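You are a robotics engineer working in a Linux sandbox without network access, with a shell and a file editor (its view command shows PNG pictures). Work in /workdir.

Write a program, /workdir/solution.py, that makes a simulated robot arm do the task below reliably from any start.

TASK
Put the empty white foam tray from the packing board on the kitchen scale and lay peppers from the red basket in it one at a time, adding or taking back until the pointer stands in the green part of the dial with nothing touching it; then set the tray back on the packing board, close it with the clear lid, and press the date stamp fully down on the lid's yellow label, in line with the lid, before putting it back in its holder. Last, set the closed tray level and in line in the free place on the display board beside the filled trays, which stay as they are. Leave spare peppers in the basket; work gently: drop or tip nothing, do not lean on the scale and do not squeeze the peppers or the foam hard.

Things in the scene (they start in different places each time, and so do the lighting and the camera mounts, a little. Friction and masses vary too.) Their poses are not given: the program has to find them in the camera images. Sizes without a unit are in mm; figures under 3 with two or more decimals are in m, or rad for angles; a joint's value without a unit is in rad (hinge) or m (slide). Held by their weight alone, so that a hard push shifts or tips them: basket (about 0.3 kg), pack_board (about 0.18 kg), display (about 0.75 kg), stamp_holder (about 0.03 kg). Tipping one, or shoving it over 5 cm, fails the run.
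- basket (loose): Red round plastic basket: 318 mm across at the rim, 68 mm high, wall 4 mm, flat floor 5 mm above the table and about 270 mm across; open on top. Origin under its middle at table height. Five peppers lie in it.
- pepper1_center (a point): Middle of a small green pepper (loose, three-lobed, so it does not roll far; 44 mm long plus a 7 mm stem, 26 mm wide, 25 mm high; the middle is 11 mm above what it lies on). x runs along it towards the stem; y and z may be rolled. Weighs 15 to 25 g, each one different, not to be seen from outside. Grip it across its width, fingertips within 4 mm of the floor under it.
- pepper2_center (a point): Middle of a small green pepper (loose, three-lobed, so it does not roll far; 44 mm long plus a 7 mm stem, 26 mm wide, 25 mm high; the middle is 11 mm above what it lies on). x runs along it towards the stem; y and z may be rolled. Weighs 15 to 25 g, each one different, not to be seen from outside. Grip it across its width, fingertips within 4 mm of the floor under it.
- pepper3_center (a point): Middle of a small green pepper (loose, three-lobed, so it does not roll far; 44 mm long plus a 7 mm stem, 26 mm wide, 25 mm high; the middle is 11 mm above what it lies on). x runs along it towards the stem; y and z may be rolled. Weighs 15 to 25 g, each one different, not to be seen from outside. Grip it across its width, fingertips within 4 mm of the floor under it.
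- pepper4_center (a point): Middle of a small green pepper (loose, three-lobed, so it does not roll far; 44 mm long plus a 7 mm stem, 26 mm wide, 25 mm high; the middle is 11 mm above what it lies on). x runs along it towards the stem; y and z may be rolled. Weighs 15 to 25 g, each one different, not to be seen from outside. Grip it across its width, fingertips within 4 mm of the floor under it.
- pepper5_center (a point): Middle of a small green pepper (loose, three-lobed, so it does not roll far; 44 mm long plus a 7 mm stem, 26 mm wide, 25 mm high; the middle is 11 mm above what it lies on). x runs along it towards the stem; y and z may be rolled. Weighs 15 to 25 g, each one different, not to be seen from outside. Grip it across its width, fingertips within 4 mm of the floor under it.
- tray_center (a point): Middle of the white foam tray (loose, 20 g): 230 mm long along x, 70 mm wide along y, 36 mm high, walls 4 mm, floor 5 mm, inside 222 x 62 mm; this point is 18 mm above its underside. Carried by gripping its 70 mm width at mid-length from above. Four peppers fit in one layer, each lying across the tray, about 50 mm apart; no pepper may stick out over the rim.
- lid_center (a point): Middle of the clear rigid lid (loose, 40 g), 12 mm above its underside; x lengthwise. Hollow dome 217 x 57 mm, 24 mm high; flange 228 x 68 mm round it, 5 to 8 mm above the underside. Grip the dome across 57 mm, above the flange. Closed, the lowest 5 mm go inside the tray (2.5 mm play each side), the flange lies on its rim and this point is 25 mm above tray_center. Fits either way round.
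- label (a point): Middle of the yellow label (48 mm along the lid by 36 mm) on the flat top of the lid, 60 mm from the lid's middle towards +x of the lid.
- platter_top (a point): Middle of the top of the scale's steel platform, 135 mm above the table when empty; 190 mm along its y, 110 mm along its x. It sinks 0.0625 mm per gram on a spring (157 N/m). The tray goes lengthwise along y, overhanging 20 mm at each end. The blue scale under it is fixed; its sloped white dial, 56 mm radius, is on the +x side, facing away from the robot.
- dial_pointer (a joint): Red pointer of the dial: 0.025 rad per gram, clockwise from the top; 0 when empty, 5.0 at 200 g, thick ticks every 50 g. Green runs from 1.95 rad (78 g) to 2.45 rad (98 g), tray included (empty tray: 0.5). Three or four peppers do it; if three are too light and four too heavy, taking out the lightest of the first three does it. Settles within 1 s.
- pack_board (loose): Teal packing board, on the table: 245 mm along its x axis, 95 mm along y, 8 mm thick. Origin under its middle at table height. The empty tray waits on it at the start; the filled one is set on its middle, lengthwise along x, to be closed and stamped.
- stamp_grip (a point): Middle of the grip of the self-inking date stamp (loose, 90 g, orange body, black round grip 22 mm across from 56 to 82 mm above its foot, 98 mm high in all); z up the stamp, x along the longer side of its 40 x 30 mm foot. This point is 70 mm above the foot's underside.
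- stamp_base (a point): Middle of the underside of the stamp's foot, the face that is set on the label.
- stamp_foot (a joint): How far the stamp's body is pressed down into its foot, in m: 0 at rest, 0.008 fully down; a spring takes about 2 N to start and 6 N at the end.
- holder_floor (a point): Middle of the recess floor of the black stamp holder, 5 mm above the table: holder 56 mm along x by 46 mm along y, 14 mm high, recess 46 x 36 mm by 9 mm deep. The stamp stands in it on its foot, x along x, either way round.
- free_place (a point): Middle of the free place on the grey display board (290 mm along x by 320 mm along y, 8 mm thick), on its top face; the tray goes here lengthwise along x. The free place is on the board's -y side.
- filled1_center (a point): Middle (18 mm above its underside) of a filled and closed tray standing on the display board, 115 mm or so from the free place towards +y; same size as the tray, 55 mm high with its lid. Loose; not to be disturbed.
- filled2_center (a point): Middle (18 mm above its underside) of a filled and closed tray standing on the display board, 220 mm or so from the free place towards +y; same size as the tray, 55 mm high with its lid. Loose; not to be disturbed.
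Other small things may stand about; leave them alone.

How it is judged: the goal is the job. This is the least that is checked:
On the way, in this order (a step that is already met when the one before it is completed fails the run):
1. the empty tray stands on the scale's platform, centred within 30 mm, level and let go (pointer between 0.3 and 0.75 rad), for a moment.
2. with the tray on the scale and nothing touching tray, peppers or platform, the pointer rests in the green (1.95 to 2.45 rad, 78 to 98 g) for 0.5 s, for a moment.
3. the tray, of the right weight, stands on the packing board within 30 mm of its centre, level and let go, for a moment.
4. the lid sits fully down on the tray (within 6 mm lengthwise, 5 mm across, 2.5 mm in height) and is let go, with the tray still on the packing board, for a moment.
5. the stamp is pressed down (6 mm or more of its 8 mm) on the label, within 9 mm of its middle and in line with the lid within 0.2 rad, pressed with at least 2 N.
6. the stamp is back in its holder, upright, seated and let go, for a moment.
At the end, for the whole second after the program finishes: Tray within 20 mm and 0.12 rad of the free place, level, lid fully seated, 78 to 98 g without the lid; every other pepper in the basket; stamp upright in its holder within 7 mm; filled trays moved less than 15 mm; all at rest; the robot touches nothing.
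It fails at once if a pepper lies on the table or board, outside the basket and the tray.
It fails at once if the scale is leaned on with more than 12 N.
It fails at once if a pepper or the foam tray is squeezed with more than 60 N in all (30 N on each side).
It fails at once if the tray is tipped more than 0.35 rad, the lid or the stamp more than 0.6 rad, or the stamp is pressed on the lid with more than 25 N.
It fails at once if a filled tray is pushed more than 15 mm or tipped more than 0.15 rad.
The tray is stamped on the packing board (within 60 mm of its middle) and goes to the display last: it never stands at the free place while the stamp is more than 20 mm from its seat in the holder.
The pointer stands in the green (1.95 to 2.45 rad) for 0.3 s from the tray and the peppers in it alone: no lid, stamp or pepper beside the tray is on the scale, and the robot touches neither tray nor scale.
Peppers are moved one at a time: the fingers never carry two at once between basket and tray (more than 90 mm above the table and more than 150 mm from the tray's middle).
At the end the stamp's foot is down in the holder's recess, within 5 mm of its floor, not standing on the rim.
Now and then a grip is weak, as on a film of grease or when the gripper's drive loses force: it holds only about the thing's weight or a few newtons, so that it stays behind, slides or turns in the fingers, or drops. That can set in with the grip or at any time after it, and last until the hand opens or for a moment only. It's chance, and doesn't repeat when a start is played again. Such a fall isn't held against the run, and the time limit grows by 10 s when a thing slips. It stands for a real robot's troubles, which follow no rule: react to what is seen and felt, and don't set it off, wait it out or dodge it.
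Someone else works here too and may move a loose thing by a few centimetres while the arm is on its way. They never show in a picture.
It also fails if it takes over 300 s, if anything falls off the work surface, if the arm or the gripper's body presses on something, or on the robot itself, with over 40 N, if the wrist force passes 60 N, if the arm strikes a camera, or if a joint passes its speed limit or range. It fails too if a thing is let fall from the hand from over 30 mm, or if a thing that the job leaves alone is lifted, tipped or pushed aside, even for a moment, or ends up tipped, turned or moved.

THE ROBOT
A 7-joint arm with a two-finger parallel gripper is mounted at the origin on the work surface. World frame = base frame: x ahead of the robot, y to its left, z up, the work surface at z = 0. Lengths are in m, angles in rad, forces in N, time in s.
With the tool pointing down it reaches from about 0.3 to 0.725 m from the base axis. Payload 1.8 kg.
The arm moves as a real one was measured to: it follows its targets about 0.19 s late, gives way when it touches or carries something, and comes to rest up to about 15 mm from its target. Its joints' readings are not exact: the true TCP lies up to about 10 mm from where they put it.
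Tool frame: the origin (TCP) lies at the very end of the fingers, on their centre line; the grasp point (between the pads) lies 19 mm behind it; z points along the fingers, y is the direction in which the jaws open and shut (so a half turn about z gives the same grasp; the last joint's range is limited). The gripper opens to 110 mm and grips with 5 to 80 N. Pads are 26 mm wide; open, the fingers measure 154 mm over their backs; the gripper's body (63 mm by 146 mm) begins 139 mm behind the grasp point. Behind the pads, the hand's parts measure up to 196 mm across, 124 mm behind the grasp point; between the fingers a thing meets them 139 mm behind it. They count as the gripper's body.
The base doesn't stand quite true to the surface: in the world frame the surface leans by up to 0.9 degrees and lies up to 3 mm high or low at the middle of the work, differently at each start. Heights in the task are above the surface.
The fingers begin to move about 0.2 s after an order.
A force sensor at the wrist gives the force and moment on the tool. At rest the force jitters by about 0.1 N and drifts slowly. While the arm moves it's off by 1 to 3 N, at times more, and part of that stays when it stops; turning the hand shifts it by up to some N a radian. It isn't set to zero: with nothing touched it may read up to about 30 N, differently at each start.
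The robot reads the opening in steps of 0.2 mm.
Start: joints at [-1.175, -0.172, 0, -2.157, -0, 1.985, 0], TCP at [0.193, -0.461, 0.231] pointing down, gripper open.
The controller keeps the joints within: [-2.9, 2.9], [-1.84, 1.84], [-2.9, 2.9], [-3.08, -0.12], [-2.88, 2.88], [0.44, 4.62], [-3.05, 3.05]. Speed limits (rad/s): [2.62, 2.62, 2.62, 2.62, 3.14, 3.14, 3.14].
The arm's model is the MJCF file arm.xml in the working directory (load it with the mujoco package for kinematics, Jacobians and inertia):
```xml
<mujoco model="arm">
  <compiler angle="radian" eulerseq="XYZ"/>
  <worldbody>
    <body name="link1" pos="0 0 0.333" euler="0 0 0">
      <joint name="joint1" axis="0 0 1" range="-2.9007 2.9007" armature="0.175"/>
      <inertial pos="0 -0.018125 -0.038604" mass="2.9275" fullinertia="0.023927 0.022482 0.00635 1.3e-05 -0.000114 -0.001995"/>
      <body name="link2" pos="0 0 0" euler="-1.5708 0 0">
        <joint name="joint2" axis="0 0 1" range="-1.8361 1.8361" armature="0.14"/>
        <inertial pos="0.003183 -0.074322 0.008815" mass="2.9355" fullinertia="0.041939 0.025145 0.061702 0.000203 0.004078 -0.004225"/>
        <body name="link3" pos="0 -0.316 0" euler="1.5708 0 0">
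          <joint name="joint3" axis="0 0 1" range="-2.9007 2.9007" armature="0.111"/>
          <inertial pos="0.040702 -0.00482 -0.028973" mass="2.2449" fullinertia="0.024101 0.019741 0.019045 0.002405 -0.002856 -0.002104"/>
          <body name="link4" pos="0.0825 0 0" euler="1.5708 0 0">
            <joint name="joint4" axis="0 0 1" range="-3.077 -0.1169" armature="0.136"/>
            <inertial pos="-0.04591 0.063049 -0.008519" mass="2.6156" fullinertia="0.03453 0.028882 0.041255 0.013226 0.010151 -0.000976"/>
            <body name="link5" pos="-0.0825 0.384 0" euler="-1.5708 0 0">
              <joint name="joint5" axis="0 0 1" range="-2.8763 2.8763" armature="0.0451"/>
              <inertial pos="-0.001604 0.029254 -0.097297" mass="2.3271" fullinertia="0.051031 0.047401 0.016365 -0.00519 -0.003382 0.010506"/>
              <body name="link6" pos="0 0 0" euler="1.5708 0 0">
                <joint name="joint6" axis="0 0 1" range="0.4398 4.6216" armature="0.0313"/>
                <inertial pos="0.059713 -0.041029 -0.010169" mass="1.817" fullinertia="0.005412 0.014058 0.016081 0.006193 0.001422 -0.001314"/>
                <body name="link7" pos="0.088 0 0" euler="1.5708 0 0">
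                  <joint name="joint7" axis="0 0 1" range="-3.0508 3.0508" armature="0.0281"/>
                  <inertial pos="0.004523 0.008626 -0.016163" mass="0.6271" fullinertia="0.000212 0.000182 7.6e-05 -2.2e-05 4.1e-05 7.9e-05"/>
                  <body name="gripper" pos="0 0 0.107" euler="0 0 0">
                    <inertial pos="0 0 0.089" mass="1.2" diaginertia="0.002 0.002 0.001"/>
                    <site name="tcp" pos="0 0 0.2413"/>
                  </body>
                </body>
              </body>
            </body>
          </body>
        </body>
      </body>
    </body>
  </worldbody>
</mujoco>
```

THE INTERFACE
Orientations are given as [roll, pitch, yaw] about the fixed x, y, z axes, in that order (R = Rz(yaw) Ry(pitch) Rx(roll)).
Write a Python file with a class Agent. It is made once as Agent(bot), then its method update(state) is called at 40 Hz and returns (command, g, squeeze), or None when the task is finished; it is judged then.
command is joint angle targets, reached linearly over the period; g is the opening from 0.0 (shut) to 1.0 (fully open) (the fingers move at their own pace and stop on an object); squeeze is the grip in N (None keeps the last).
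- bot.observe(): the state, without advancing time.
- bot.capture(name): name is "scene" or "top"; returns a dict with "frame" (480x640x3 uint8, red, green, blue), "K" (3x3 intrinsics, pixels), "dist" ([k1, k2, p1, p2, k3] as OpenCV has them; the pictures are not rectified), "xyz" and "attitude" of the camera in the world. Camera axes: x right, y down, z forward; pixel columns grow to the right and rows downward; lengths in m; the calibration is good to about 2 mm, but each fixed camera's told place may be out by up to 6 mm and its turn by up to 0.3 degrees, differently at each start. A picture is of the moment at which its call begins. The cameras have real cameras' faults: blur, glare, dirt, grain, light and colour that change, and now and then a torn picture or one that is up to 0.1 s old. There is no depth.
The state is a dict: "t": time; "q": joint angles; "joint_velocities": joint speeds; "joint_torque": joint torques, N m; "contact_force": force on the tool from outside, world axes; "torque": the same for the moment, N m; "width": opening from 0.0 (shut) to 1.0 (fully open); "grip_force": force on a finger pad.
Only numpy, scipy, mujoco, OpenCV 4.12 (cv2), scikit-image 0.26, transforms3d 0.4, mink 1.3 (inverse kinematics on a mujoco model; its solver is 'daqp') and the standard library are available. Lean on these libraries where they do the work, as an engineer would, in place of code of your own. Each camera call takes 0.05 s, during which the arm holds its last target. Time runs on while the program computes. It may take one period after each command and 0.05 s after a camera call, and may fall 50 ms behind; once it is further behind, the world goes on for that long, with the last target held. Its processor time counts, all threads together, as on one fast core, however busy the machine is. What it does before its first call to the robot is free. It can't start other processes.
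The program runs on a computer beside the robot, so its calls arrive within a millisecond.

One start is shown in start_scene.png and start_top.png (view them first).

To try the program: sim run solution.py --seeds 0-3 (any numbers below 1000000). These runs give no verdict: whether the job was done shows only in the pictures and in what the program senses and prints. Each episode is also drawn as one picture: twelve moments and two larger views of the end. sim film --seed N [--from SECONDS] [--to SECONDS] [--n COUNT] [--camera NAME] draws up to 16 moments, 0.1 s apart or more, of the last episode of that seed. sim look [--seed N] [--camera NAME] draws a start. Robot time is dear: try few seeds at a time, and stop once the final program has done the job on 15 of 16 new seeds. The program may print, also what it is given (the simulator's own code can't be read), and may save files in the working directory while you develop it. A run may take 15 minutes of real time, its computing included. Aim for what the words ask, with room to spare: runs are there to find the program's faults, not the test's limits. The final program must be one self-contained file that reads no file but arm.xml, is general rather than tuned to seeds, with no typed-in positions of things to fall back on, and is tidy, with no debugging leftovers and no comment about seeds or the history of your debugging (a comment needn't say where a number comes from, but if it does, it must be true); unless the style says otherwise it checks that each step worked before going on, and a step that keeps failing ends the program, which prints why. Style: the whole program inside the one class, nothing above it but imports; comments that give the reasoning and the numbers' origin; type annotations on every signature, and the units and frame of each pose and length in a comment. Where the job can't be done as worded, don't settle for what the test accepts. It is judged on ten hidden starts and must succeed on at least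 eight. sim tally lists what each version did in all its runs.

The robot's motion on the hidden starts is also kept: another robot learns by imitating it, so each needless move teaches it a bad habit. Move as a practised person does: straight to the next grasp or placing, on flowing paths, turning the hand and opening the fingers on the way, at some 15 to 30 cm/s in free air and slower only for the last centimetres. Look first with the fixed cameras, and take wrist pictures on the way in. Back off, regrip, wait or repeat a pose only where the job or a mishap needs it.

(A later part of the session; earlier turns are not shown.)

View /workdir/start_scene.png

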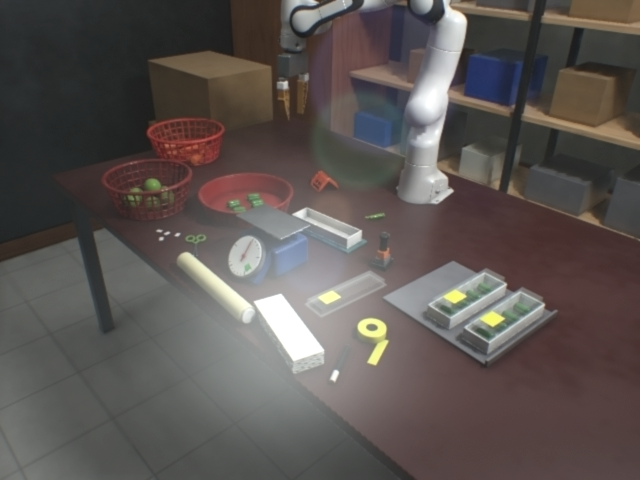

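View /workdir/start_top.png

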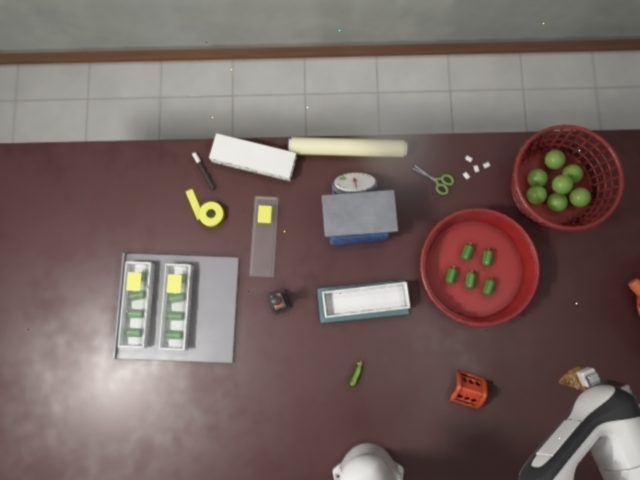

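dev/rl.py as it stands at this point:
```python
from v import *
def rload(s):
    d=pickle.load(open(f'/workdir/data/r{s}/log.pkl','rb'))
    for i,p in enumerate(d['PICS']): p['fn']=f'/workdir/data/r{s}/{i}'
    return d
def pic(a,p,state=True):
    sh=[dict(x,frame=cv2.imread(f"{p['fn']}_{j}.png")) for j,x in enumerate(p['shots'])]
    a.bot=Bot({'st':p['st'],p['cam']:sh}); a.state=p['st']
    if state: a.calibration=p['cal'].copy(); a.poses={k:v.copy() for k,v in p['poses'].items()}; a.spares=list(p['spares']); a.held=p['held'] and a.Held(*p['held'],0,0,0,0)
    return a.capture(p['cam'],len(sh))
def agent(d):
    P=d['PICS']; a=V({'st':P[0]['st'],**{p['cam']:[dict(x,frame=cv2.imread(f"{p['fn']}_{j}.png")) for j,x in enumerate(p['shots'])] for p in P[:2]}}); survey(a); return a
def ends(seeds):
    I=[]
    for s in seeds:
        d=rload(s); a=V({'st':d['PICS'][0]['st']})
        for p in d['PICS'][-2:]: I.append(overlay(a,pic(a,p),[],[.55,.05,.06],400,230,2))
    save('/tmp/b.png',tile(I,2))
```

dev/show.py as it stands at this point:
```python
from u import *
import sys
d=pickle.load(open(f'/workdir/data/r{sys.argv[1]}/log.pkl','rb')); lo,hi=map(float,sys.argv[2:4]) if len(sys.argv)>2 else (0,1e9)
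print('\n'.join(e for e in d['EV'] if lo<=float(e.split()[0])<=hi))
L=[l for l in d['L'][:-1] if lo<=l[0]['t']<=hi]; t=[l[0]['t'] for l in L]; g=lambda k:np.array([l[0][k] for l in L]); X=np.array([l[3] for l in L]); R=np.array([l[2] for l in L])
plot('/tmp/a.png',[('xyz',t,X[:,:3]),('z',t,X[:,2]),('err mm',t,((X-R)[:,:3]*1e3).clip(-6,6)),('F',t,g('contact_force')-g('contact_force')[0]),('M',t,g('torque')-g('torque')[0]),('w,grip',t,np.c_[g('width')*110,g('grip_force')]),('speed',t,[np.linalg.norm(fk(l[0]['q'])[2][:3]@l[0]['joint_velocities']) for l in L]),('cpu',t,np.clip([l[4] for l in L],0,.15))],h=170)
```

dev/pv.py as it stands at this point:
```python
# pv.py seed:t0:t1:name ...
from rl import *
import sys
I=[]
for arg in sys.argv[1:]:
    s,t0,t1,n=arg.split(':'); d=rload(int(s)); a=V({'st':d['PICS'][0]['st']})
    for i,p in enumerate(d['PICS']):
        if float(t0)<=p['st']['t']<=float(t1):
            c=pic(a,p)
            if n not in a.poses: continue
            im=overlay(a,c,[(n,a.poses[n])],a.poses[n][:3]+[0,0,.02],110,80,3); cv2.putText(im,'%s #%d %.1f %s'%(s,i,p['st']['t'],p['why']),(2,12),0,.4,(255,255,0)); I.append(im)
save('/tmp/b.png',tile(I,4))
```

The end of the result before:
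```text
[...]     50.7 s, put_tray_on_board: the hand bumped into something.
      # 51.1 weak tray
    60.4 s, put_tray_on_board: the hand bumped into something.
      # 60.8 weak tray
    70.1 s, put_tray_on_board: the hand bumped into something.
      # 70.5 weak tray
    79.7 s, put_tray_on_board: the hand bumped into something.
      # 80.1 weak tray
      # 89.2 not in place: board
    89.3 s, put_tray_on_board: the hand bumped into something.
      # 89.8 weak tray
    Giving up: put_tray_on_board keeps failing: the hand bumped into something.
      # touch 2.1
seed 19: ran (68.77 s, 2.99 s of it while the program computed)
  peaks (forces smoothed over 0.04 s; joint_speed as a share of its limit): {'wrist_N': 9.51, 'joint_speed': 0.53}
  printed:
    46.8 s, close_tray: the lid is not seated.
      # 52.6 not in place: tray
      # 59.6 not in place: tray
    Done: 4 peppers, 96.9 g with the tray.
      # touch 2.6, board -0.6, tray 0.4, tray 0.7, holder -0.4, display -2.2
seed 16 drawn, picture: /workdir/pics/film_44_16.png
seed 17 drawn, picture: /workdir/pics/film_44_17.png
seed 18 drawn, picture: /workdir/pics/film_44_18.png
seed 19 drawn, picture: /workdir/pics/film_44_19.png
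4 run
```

```bash
cd /workdir/dev && export OMP_NUM_THREADS=1 && cat > sv.py <<'E'
from rl import *
import sys
I=[]
for s in map(int,sys.argv[1:]):
    a=agent(rload(s)); print(s,((a.calibration-a.USUAL)/a.PRIOR).round(1),{k:round(a.fit(list(a.first.values()),k,p).support,2) for k,p in a.poses.items()})
    for c in a.first.values(): I.append(overlay(a,c,list(a.poses.items())+[('hand',0)],[.52,.05,.1],430,250,2))
save('/tmp/b.png',tile(I,2))
E
python sv.py 16 17 18 19; python show.py 16 | cut -c1-120 | head -30;  python show.py 18 0 42| cut -c1-120 | grep -v in_place
```

View /tmp/b.png

```text
16 [ 0.6 -0.   5.1  0.6  1.2  2.4 -0.6 -1.5 -0.9 -2.5 -0.7 -0.1  0.2  0.6  0.2 -1.1  0.3  0.9 -0.2  0.9 -1.7 -0.3] {'display': 0.5, 'scale': 0.85, 'basket': 0.69, 'lid': 0.71, 'tray': 0.66, 'board': 0.76, 'stand': 0.56}
17 [ 2.6 -0.1  0.4 -0.  -1.1 -1.5 -2.4  0.1 -0.6 -0.9 -0.4 -0.5 -0.2  0.9 -0.2 -1.   0.5  0.2  0.3  1.4  0.9  2. ] {'display': 0.89, 'scale': 0.84, 'basket': 0.84, 'lid': 0.7, 'tray': 0.81, 'board': 0.73, 'stand': 0.43}
18 [-0.1  3.1  1.7 -2.4  0.5 -2.6 -1.4 -1.9  1.6  0.9  1.2  1.6  0.8  1.4  0.9 -0.5 -0.1  0.3  0.5  2.2 -0.3 -0.7] {'display': 0.75, 'scale': 0.84, 'basket': 0.79, 'lid': 0.78, 'tray': 0.46, 'board': 0.38, 'stand': 0.56}
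19 [-0.   0.1  3.2 -1.2  1.1 -1.8 -0.5  0.4 -0.2 -0.4 -0.8  0.2  0.2  0.4  0.1 -0.1  1.  -0.2  0.3  1.8 -0.6 -1.9] {'display': 0.82, 'scale': 0.82, 'basket': 0.65, 'lid': 0.83, 'tray': 0.77, 'board': 0.67, 'stand': 0.59}
4.8 in_place tray True
5.7 fit hand top+scene [-0.02 -0.   -0.13  0.01] 0.75
6.4 fit hand top+scene [-0.02 -0.   -0.09 -0.  ] 0.77
6.5 GRIP tray 68.81 15.0 [-5.23  0.   -3.32] -1.41
10.8 in_place basket True
11.5 TOUCH 2.33
12.0 fit hand top+scene [ 0.34 -0.48  0.27  0.01] 0.7
12.1 GRIP pepper 22.22 12.0 [ 0.07  0.   -1.83] -0.06
12.1 dial top [21.61  0.71]
12.1 dial scene [ 0. inf]
12.1 in_place tray False
14.9 in_place display False
14.9 fit display top+scene [20.62  0.92  0.01  3.61] 0.72
14.9 fit display top+scene [-0.01  0.01 -0.04  0.  ] 0.51
14.9 in_place basket True
14.9 fit basket top+scene [ 0.74  0.75 -0.01  0.09] 0.65
14.9 fit basket top+scene [ 0.02  0.01 -0.03  0.  ] 0.65
14.9 in_place tray False
14.9 fit tray top+scene [  1.01   4.37  -0.01 -31.33] 0.53
14.9 fit tray top+scene [-0.1   0.08 -0.08 -0.02] 0.56
14.9 in_place board True
14.9 fit board top+scene [-0.65  5.27 -0.01  3.01] 0.84
14.9 fit board top+scene [-0.05  0.15 -0.05 -0.  ] 0.84
14.9 in_place lid True
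14.9 in_place stand True
14.9 fit stand top+scene [ -0.02   0.61  -0.05 -12.94] 0.55
14.9 fit stand top+scene [-0.04 -0.03 -0.04  0.  ] 0.55
14.9 dial top [22.12  0.79]
14.9 dial scene [ 0. inf]
14.9 in_place tray False
5.7 fit tray top+scene [-27.96  32.63   0.01  -0.96] 0.49
5.7 fit tray top+scene [-0.    0.01  0.01 -0.01] 0.37
10.4 fit display top+scene [-0.37  0.24 -0.    0.02] 0.75
10.4 fit display top+scene [-0.01  0.   -0.01 -0.  ] 0.75
10.4 fit basket top+scene [ 0.08  0.15 -0.   -0.21] 0.82
10.4 fit basket top+scene [ 0.  0. -0. -0.] 0.82
10.4 fit tray top+scene [-33.97 -30.31  -0.    -8.96] 0.74
10.4 fit tray top+scene [-0.02  0.   -0.04  0.  ] 0.31
10.4 fit lid top+scene [30.7  16.35  0.01  0.52] 0.78
10.4 fit lid top+scene [ 148.86    0.49    0.01 3122.72] 0.48
10.4 fit lid top+scene [ 4.48 19.7   0.01  0.81] 0.57
10.4 fit lid top+scene [28.51 12.87 36.   -0.8 ] 0.41
10.4 fit lid top+scene [ 146.37   -4.82   36.   3100.6 ] 0.34
10.4 fit lid top+scene [  95.16    4.03   36.02 3123.09] 0.37
10.4 fit lid top+scene [30.59 16.35  0.    0.5 ] 0.78
10.4 fit lid top+scene [30.36 16.43  0.    0.59] 0.79
10.4 fit lid top+scene [30.95 16.42  0.    0.51] 0.79
10.4 fit lid top+scene [30.58 16.36  0.01  0.53] 0.78
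10.4 fit stand top+scene [-0.01 -0.    0.02  0.01] 0.55
10.4 fit stand top+scene [-0.01 -0.    0.02  0.01] 0.55
12.8 fit tray top+scene [ -1.35   1.9    0.01 -45.2 ] 0.46
12.8 fit tray top+scene [ 0.02  0.01  0.04 -0.  ] 0.49
14.2 fit hand top+scene [-0.   -0.01 -0.    0.01] 0.69
14.3 GRIP tray 68.81 15.0 [-2.55  0.   -7.48] -1.57
19.1 TOUCH 2.13
19.5 fit hand top+scene [-0.14 -0.06 -0.   -0.01] 0.71
20.0 fit hand top+scene [-0.08 -0.04  0.   -0.01] 0.74
20.1 GRIP pepper 22.22 12.0 [ 0.96  0.   -1.4 ] -0.69
20.1 dial top [19.58  0.18]
20.1 dial scene [20.3   0.23]
20.1 fit tray top+scene [ 0.64 -0.26  0.    5.64] 0.67
26.0 fit hand top+scene [ 0.03 -0.18  0.02 -0.  ] 0.73
26.1 GRIP pepper 22.22 12.0 [ 0.16  0.   -1.88] -0.4
26.1 dial top [41.95  0.48]
26.1 dial scene [42.88  0.21]
26.1 fit tray top+scene [ 1.31  0.23 -0.   -0.42] 0.65
26.1 fit board top+scene [ -1.52   0.84  -0.02 -11.78] 0.35
26.1 fit board top+scene [-0.02  0.   -0.07 -0.02] 0.34
31.9 fit hand top+scene [-0.04 -0.17  0.09  0.01] 0.69
32.1 GRIP pepper 22.22 12.0 [-0.01  0.   -2.01] -0.33
32.1 dial top [ 0. inf]
32.1 dial scene [64.16  0.2 ]
32.1 fit tray top+scene [ 0.71 -0.15  0.   -2.49] 0.64
36.4 dial scene [84.78  0.27]
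36.4 dial scene [84.78  0.27]
38.8 fit hand top+scene [0.05 0.02 0.19 0.03] 0.67
39.0 GRIP tray 68.57 15.0 [-11.86   0.    -8.54] 1.59
```

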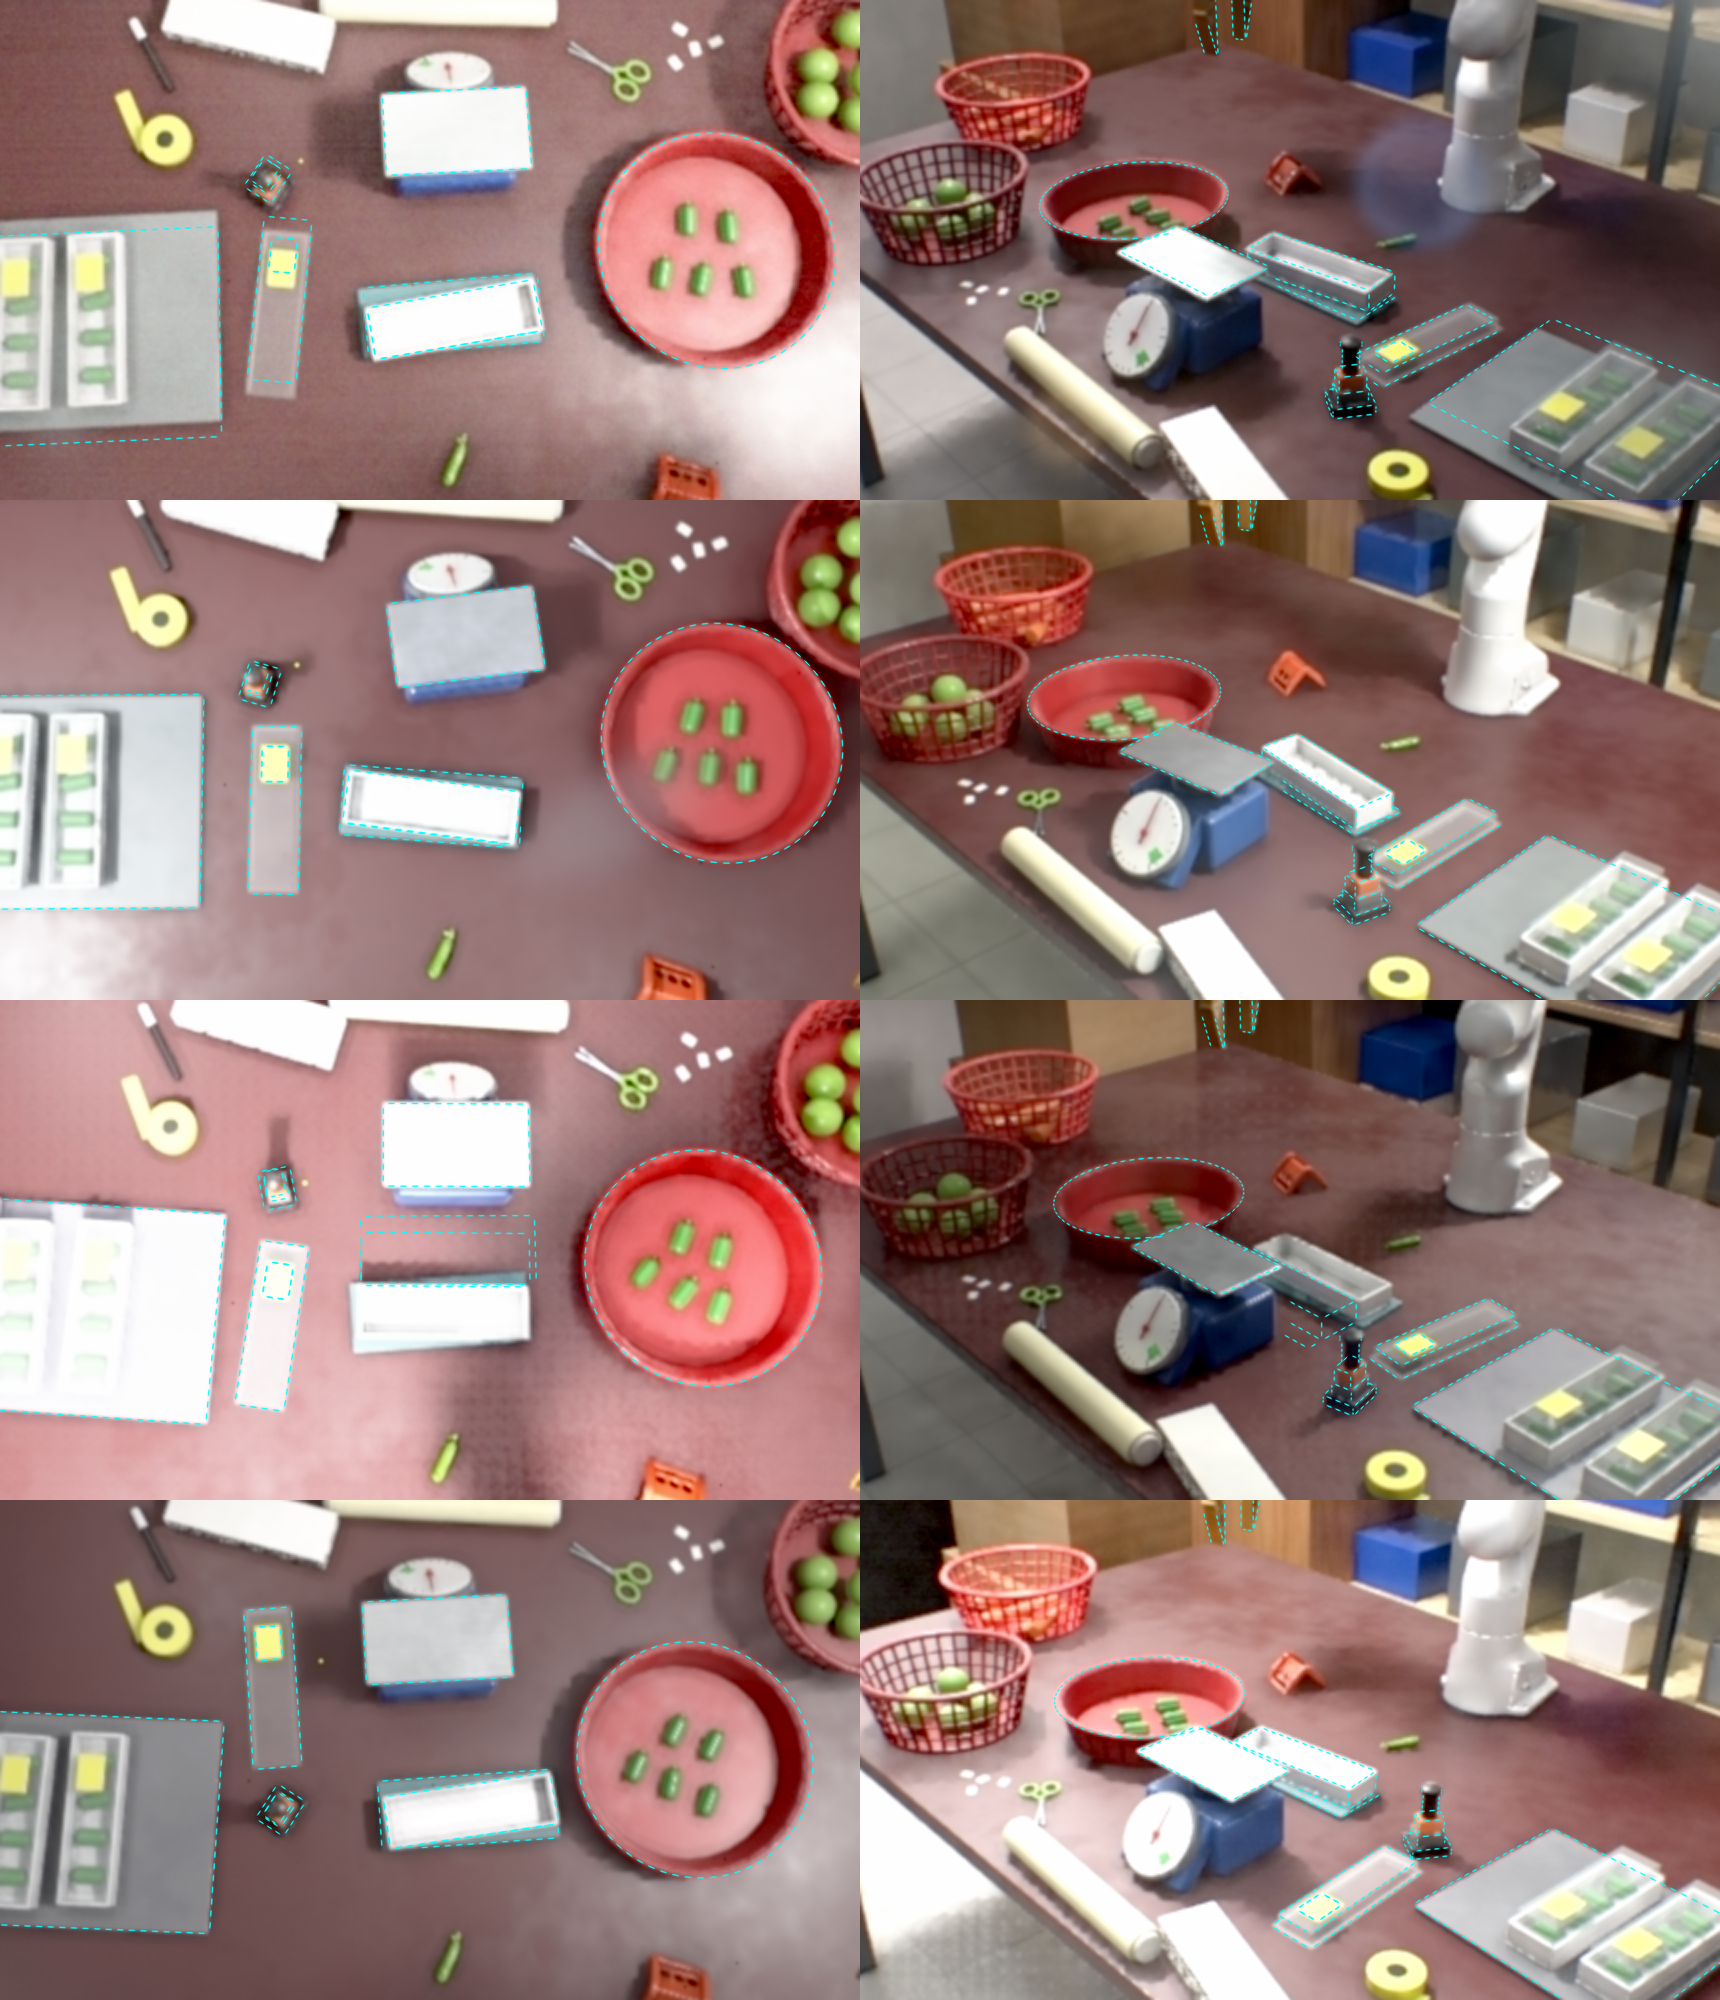

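```bash
cd /workdir/dev && export OMP_NUM_THREADS=1 && ls . ../data ..; grep -l "s%\|capture(" *.py | head; cat u.py; python pv.py 17:40:53:holder 17:40:53:stand 19:45:60:tray 16:11:15:tray; python show.py 17 40 50
```

View /tmp/b.png

View /tmp/a.png

```bash
cd /workdir && sim film --seed 17 --from 43.5 --to 49.5 --n 16 --camera scene
```

```text
.:
cal.py
cmp.py
dl.py
ed.py
ev.py
fo.py
go.sh
gp.sh
grab.py
hb.py
hb2.py
hz.py
ident.py
ident2.py
ident3.py
ip.py
lab.py
lint.py
logged.py
mv.py
p1.py
p2.py
p3.py
p4.py
p5.py
p6.py
plant.py
pp.py
probe.py
pv.py
rl.py
show.py
st.py
stampP.pkl
sv.py
tail.py
tv.py
u.py
v.py

..:
arm.xml
data
dev
pics
solution.py
start_scene.png
start_top.png

../data:
mv_14782.pkl
mv_14822.pkl
r1.pkl
r11
r14
r16
r17
r18
r19
r2
r3
r4
r5
r7
r8
r9
r93
r94
r95
r96
s0.pkl
s1.pkl
s10.pkl
s11.pkl
s12.pkl
s13.pkl
s14.pkl
s15.pkl
s2.pkl
s3.pkl
s4.pkl
s5.pkl
s6.pkl
s7.pkl
s8.pkl
s9.pkl
dl.py
grab.py
hb.py
logged.py
mv.py
p3.py
p5.py
probe.py
rl.py
tail.py
import pickle,numpy as np,cv2
from transforms3d.euler import euler2mat
def load(s): return pickle.load(open(f'/workdir/data/s{s}.pkl','rb'))
def avg(d,c): return np.mean([x['frame'] for x in d[c]],0).astype(np.float32)
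def proj(cam,P):
    R=euler2mat(*cam['attitude']); p=(np.asarray(P,float)-cam['xyz'])@R@np.asarray(cam['K']).T
    return p[...,:2]/p[...,2:]
def back(cam,uv,z):
    R=euler2mat(*cam['attitude']); d=R@np.linalg.inv(cam['K'])@[uv[0],uv[1],1]
    return cam['xyz']+d*(z-cam['xyz'][2])/d[2]
def crop(im,x,y,w,h,k): return cv2.resize(im[y:y+h,x:x+w],None,fx=k,fy=k,interpolation=cv2.INTER_CUBIC)
def save(fn,im): cv2.imwrite(fn,np.clip(im,0,255).astype(np.uint8)[...,::-1])
def tile(ims,n):
    ims=list(ims)
    while len(ims)%n: ims.append(np.zeros_like(ims[0]))
    return np.vstack([np.hstack(ims[i:i+n]) for i in range(0,len(ims),n)])
def plot(fn,series,w=1800,h=200):
    out=[]
    for name,t,Y in series:
        Y=np.asarray(Y,float).reshape(len(t),-1); t=np.asarray(t); im=np.full((h,w,3),255,np.uint8); lo,hi=np.nanmin(Y),np.nanmax(Y)+1e-9
        X=(t-t[0])/(t[-1]-t[0])*(w-1)
        for k in range(int(t[0])+1,int(t[-1])+1):
            x=int((k-t[0])/(t[-1]-t[0])*(w-1)); cv2.line(im,(x,0),(x,h),(230,230,230)); cv2.putText(im,str(k),(x,h-3),0,.35,(0,0,0))
        f=lambda y:(h-5)-(y-lo)/(hi-lo)*(h-10)
        if lo<0<hi: cv2.line(im,(0,int(f(0))),(w,int(f(0))),(200,200,200))
        for j in range(Y.shape[1]):
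            cv2.polylines(im,[np.c_[X,f(Y[:,j])].astype(np.int32)],False,[(220,0,0),(0,160,0),(0,0,220),(200,150,0),(0,170,170),(170,0,170),(0,0,0)][j%7],1,cv2.LINE_AA)
        cv2.putText(im,f'{name} [{lo:.4g},{hi:.4g}]',(5,15),0,.5,(0,0,0)); im[-1]=0; out.append(im)
    save(fn,np.vstack(out))
import mujoco
m=mujoco.MjModel.from_xml_path('/workdir/arm.xml'); dd=mujoco.MjData(m)
def fk(q):
    dd.qpos[:]=q; mujoco.mj_forward(m,dd); J=np.zeros((6,7)); mujoco.mj_jacSite(m,dd,J[:3],J[3:],0)
    return dd.site_xpos[0].copy(),dd.site_xmat[0].reshape(3,3).copy(),J
np.set_printoptions(precision=3,suppress=True,linewidth=170)
40.9 in_place stand True
42.2 fit hand top+scene [0.04 0.04 0.01 0.01] 0.78
42.3 GRIP stamp 20.79 39.91 [ -0.51   0.   -57.86] 1.51
43.6 in_place tray True
45.1 TOUCH tray -6.35
47.9 in_place stand True
```

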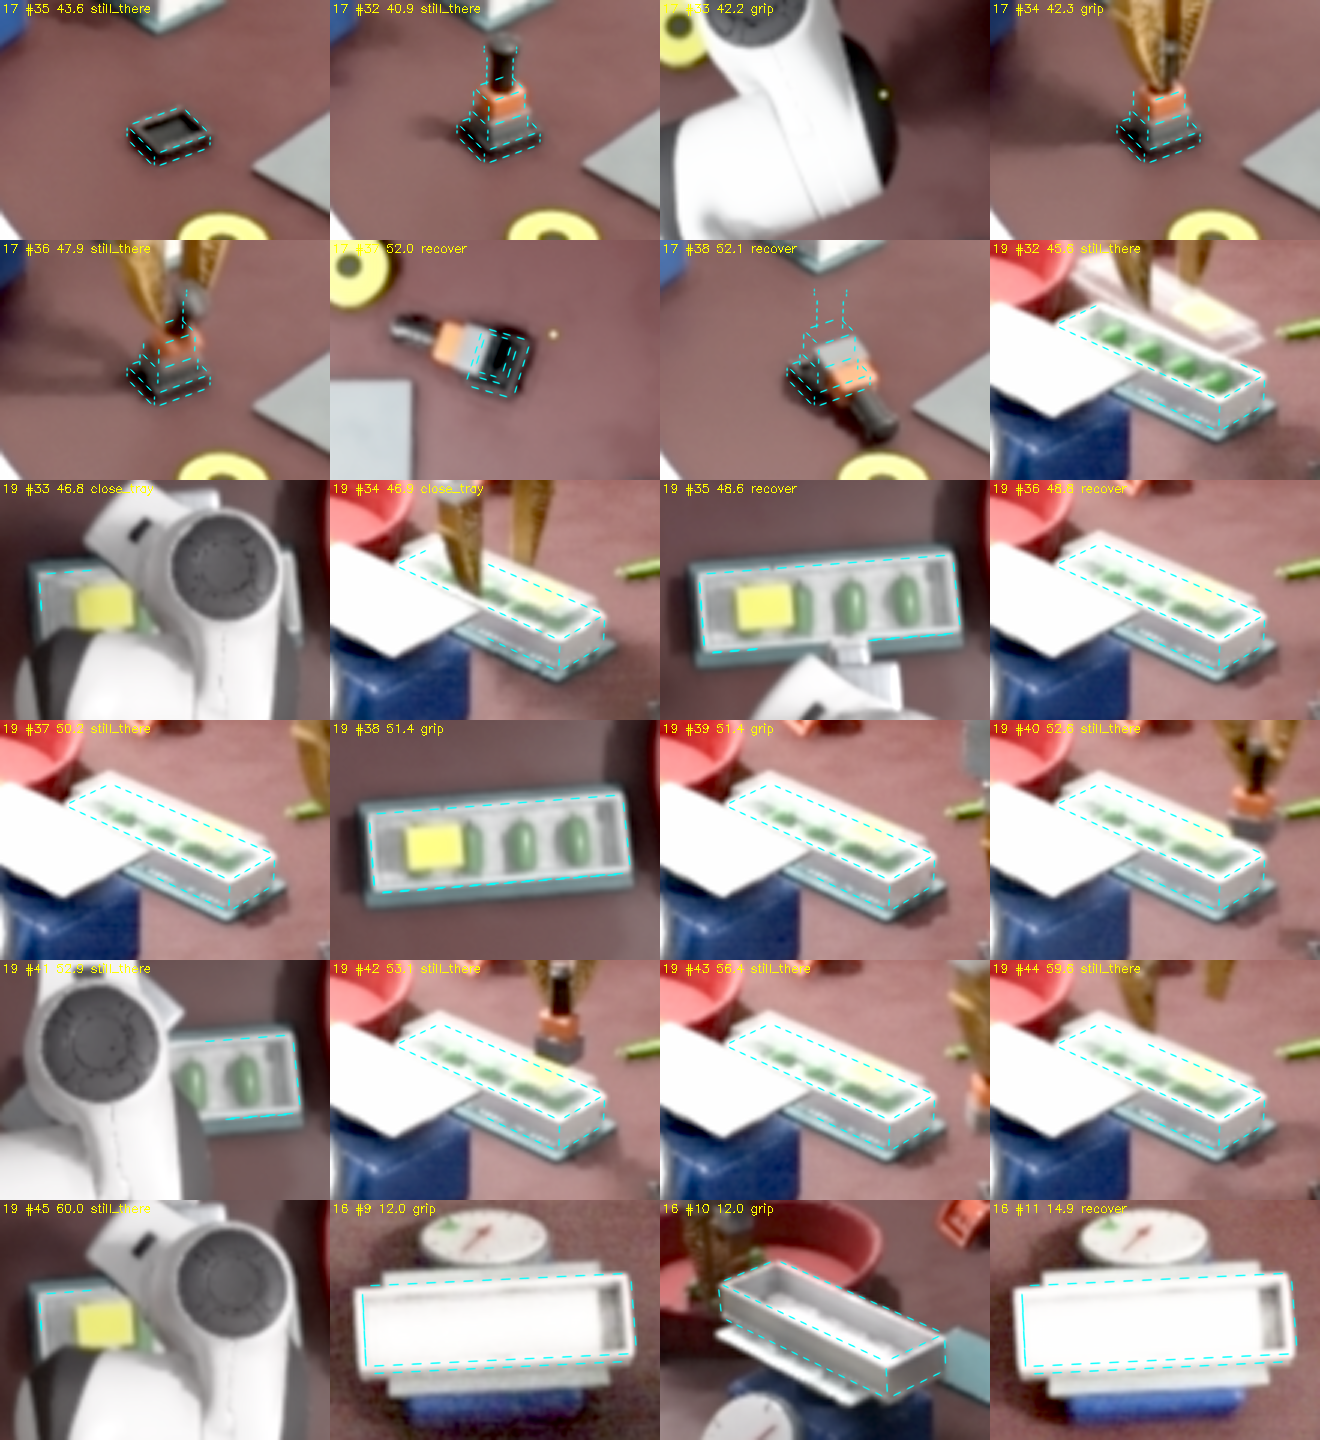

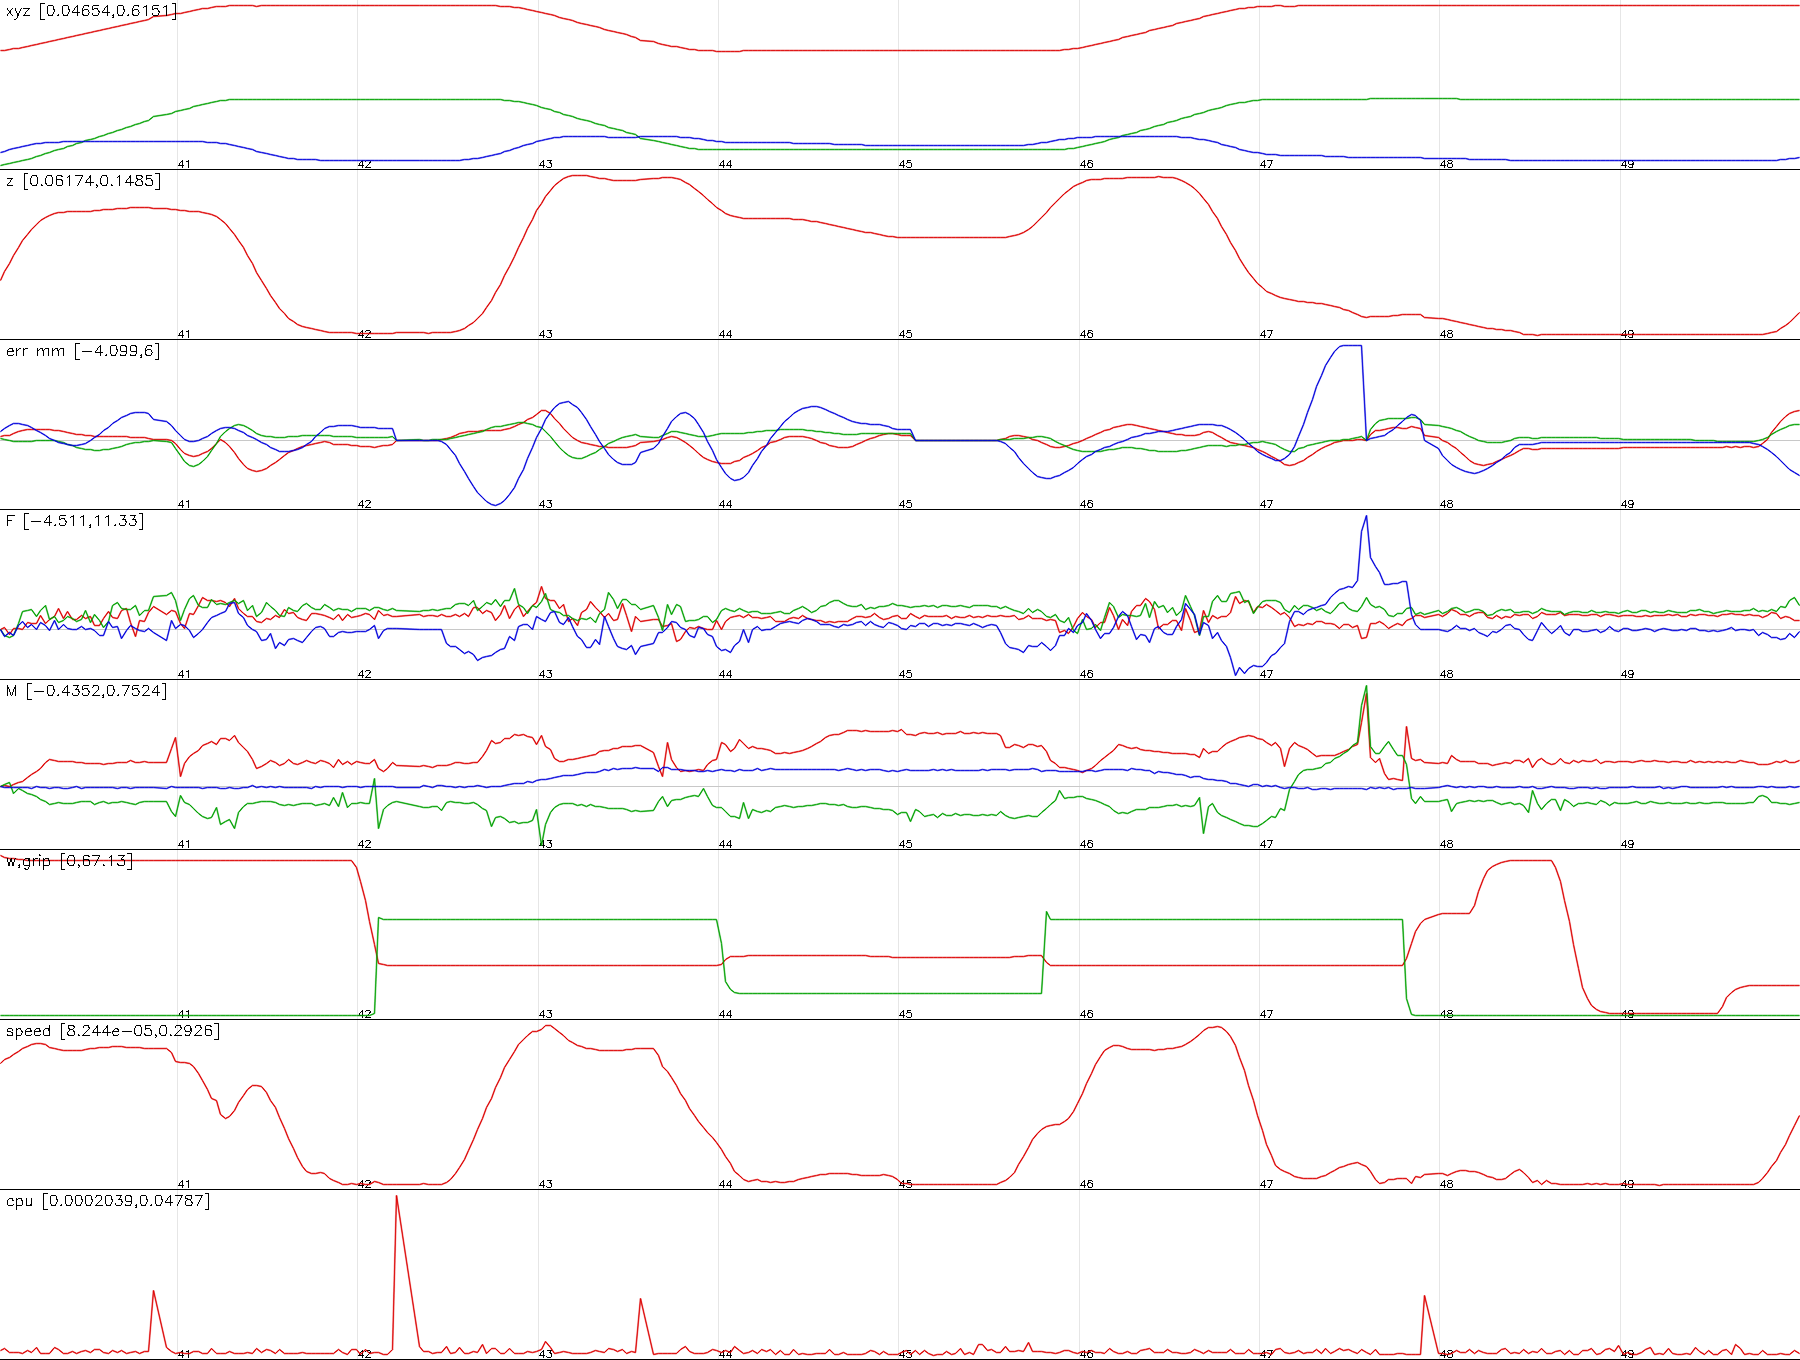

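```text
picture: /workdir/pics/part_0_17.png
```

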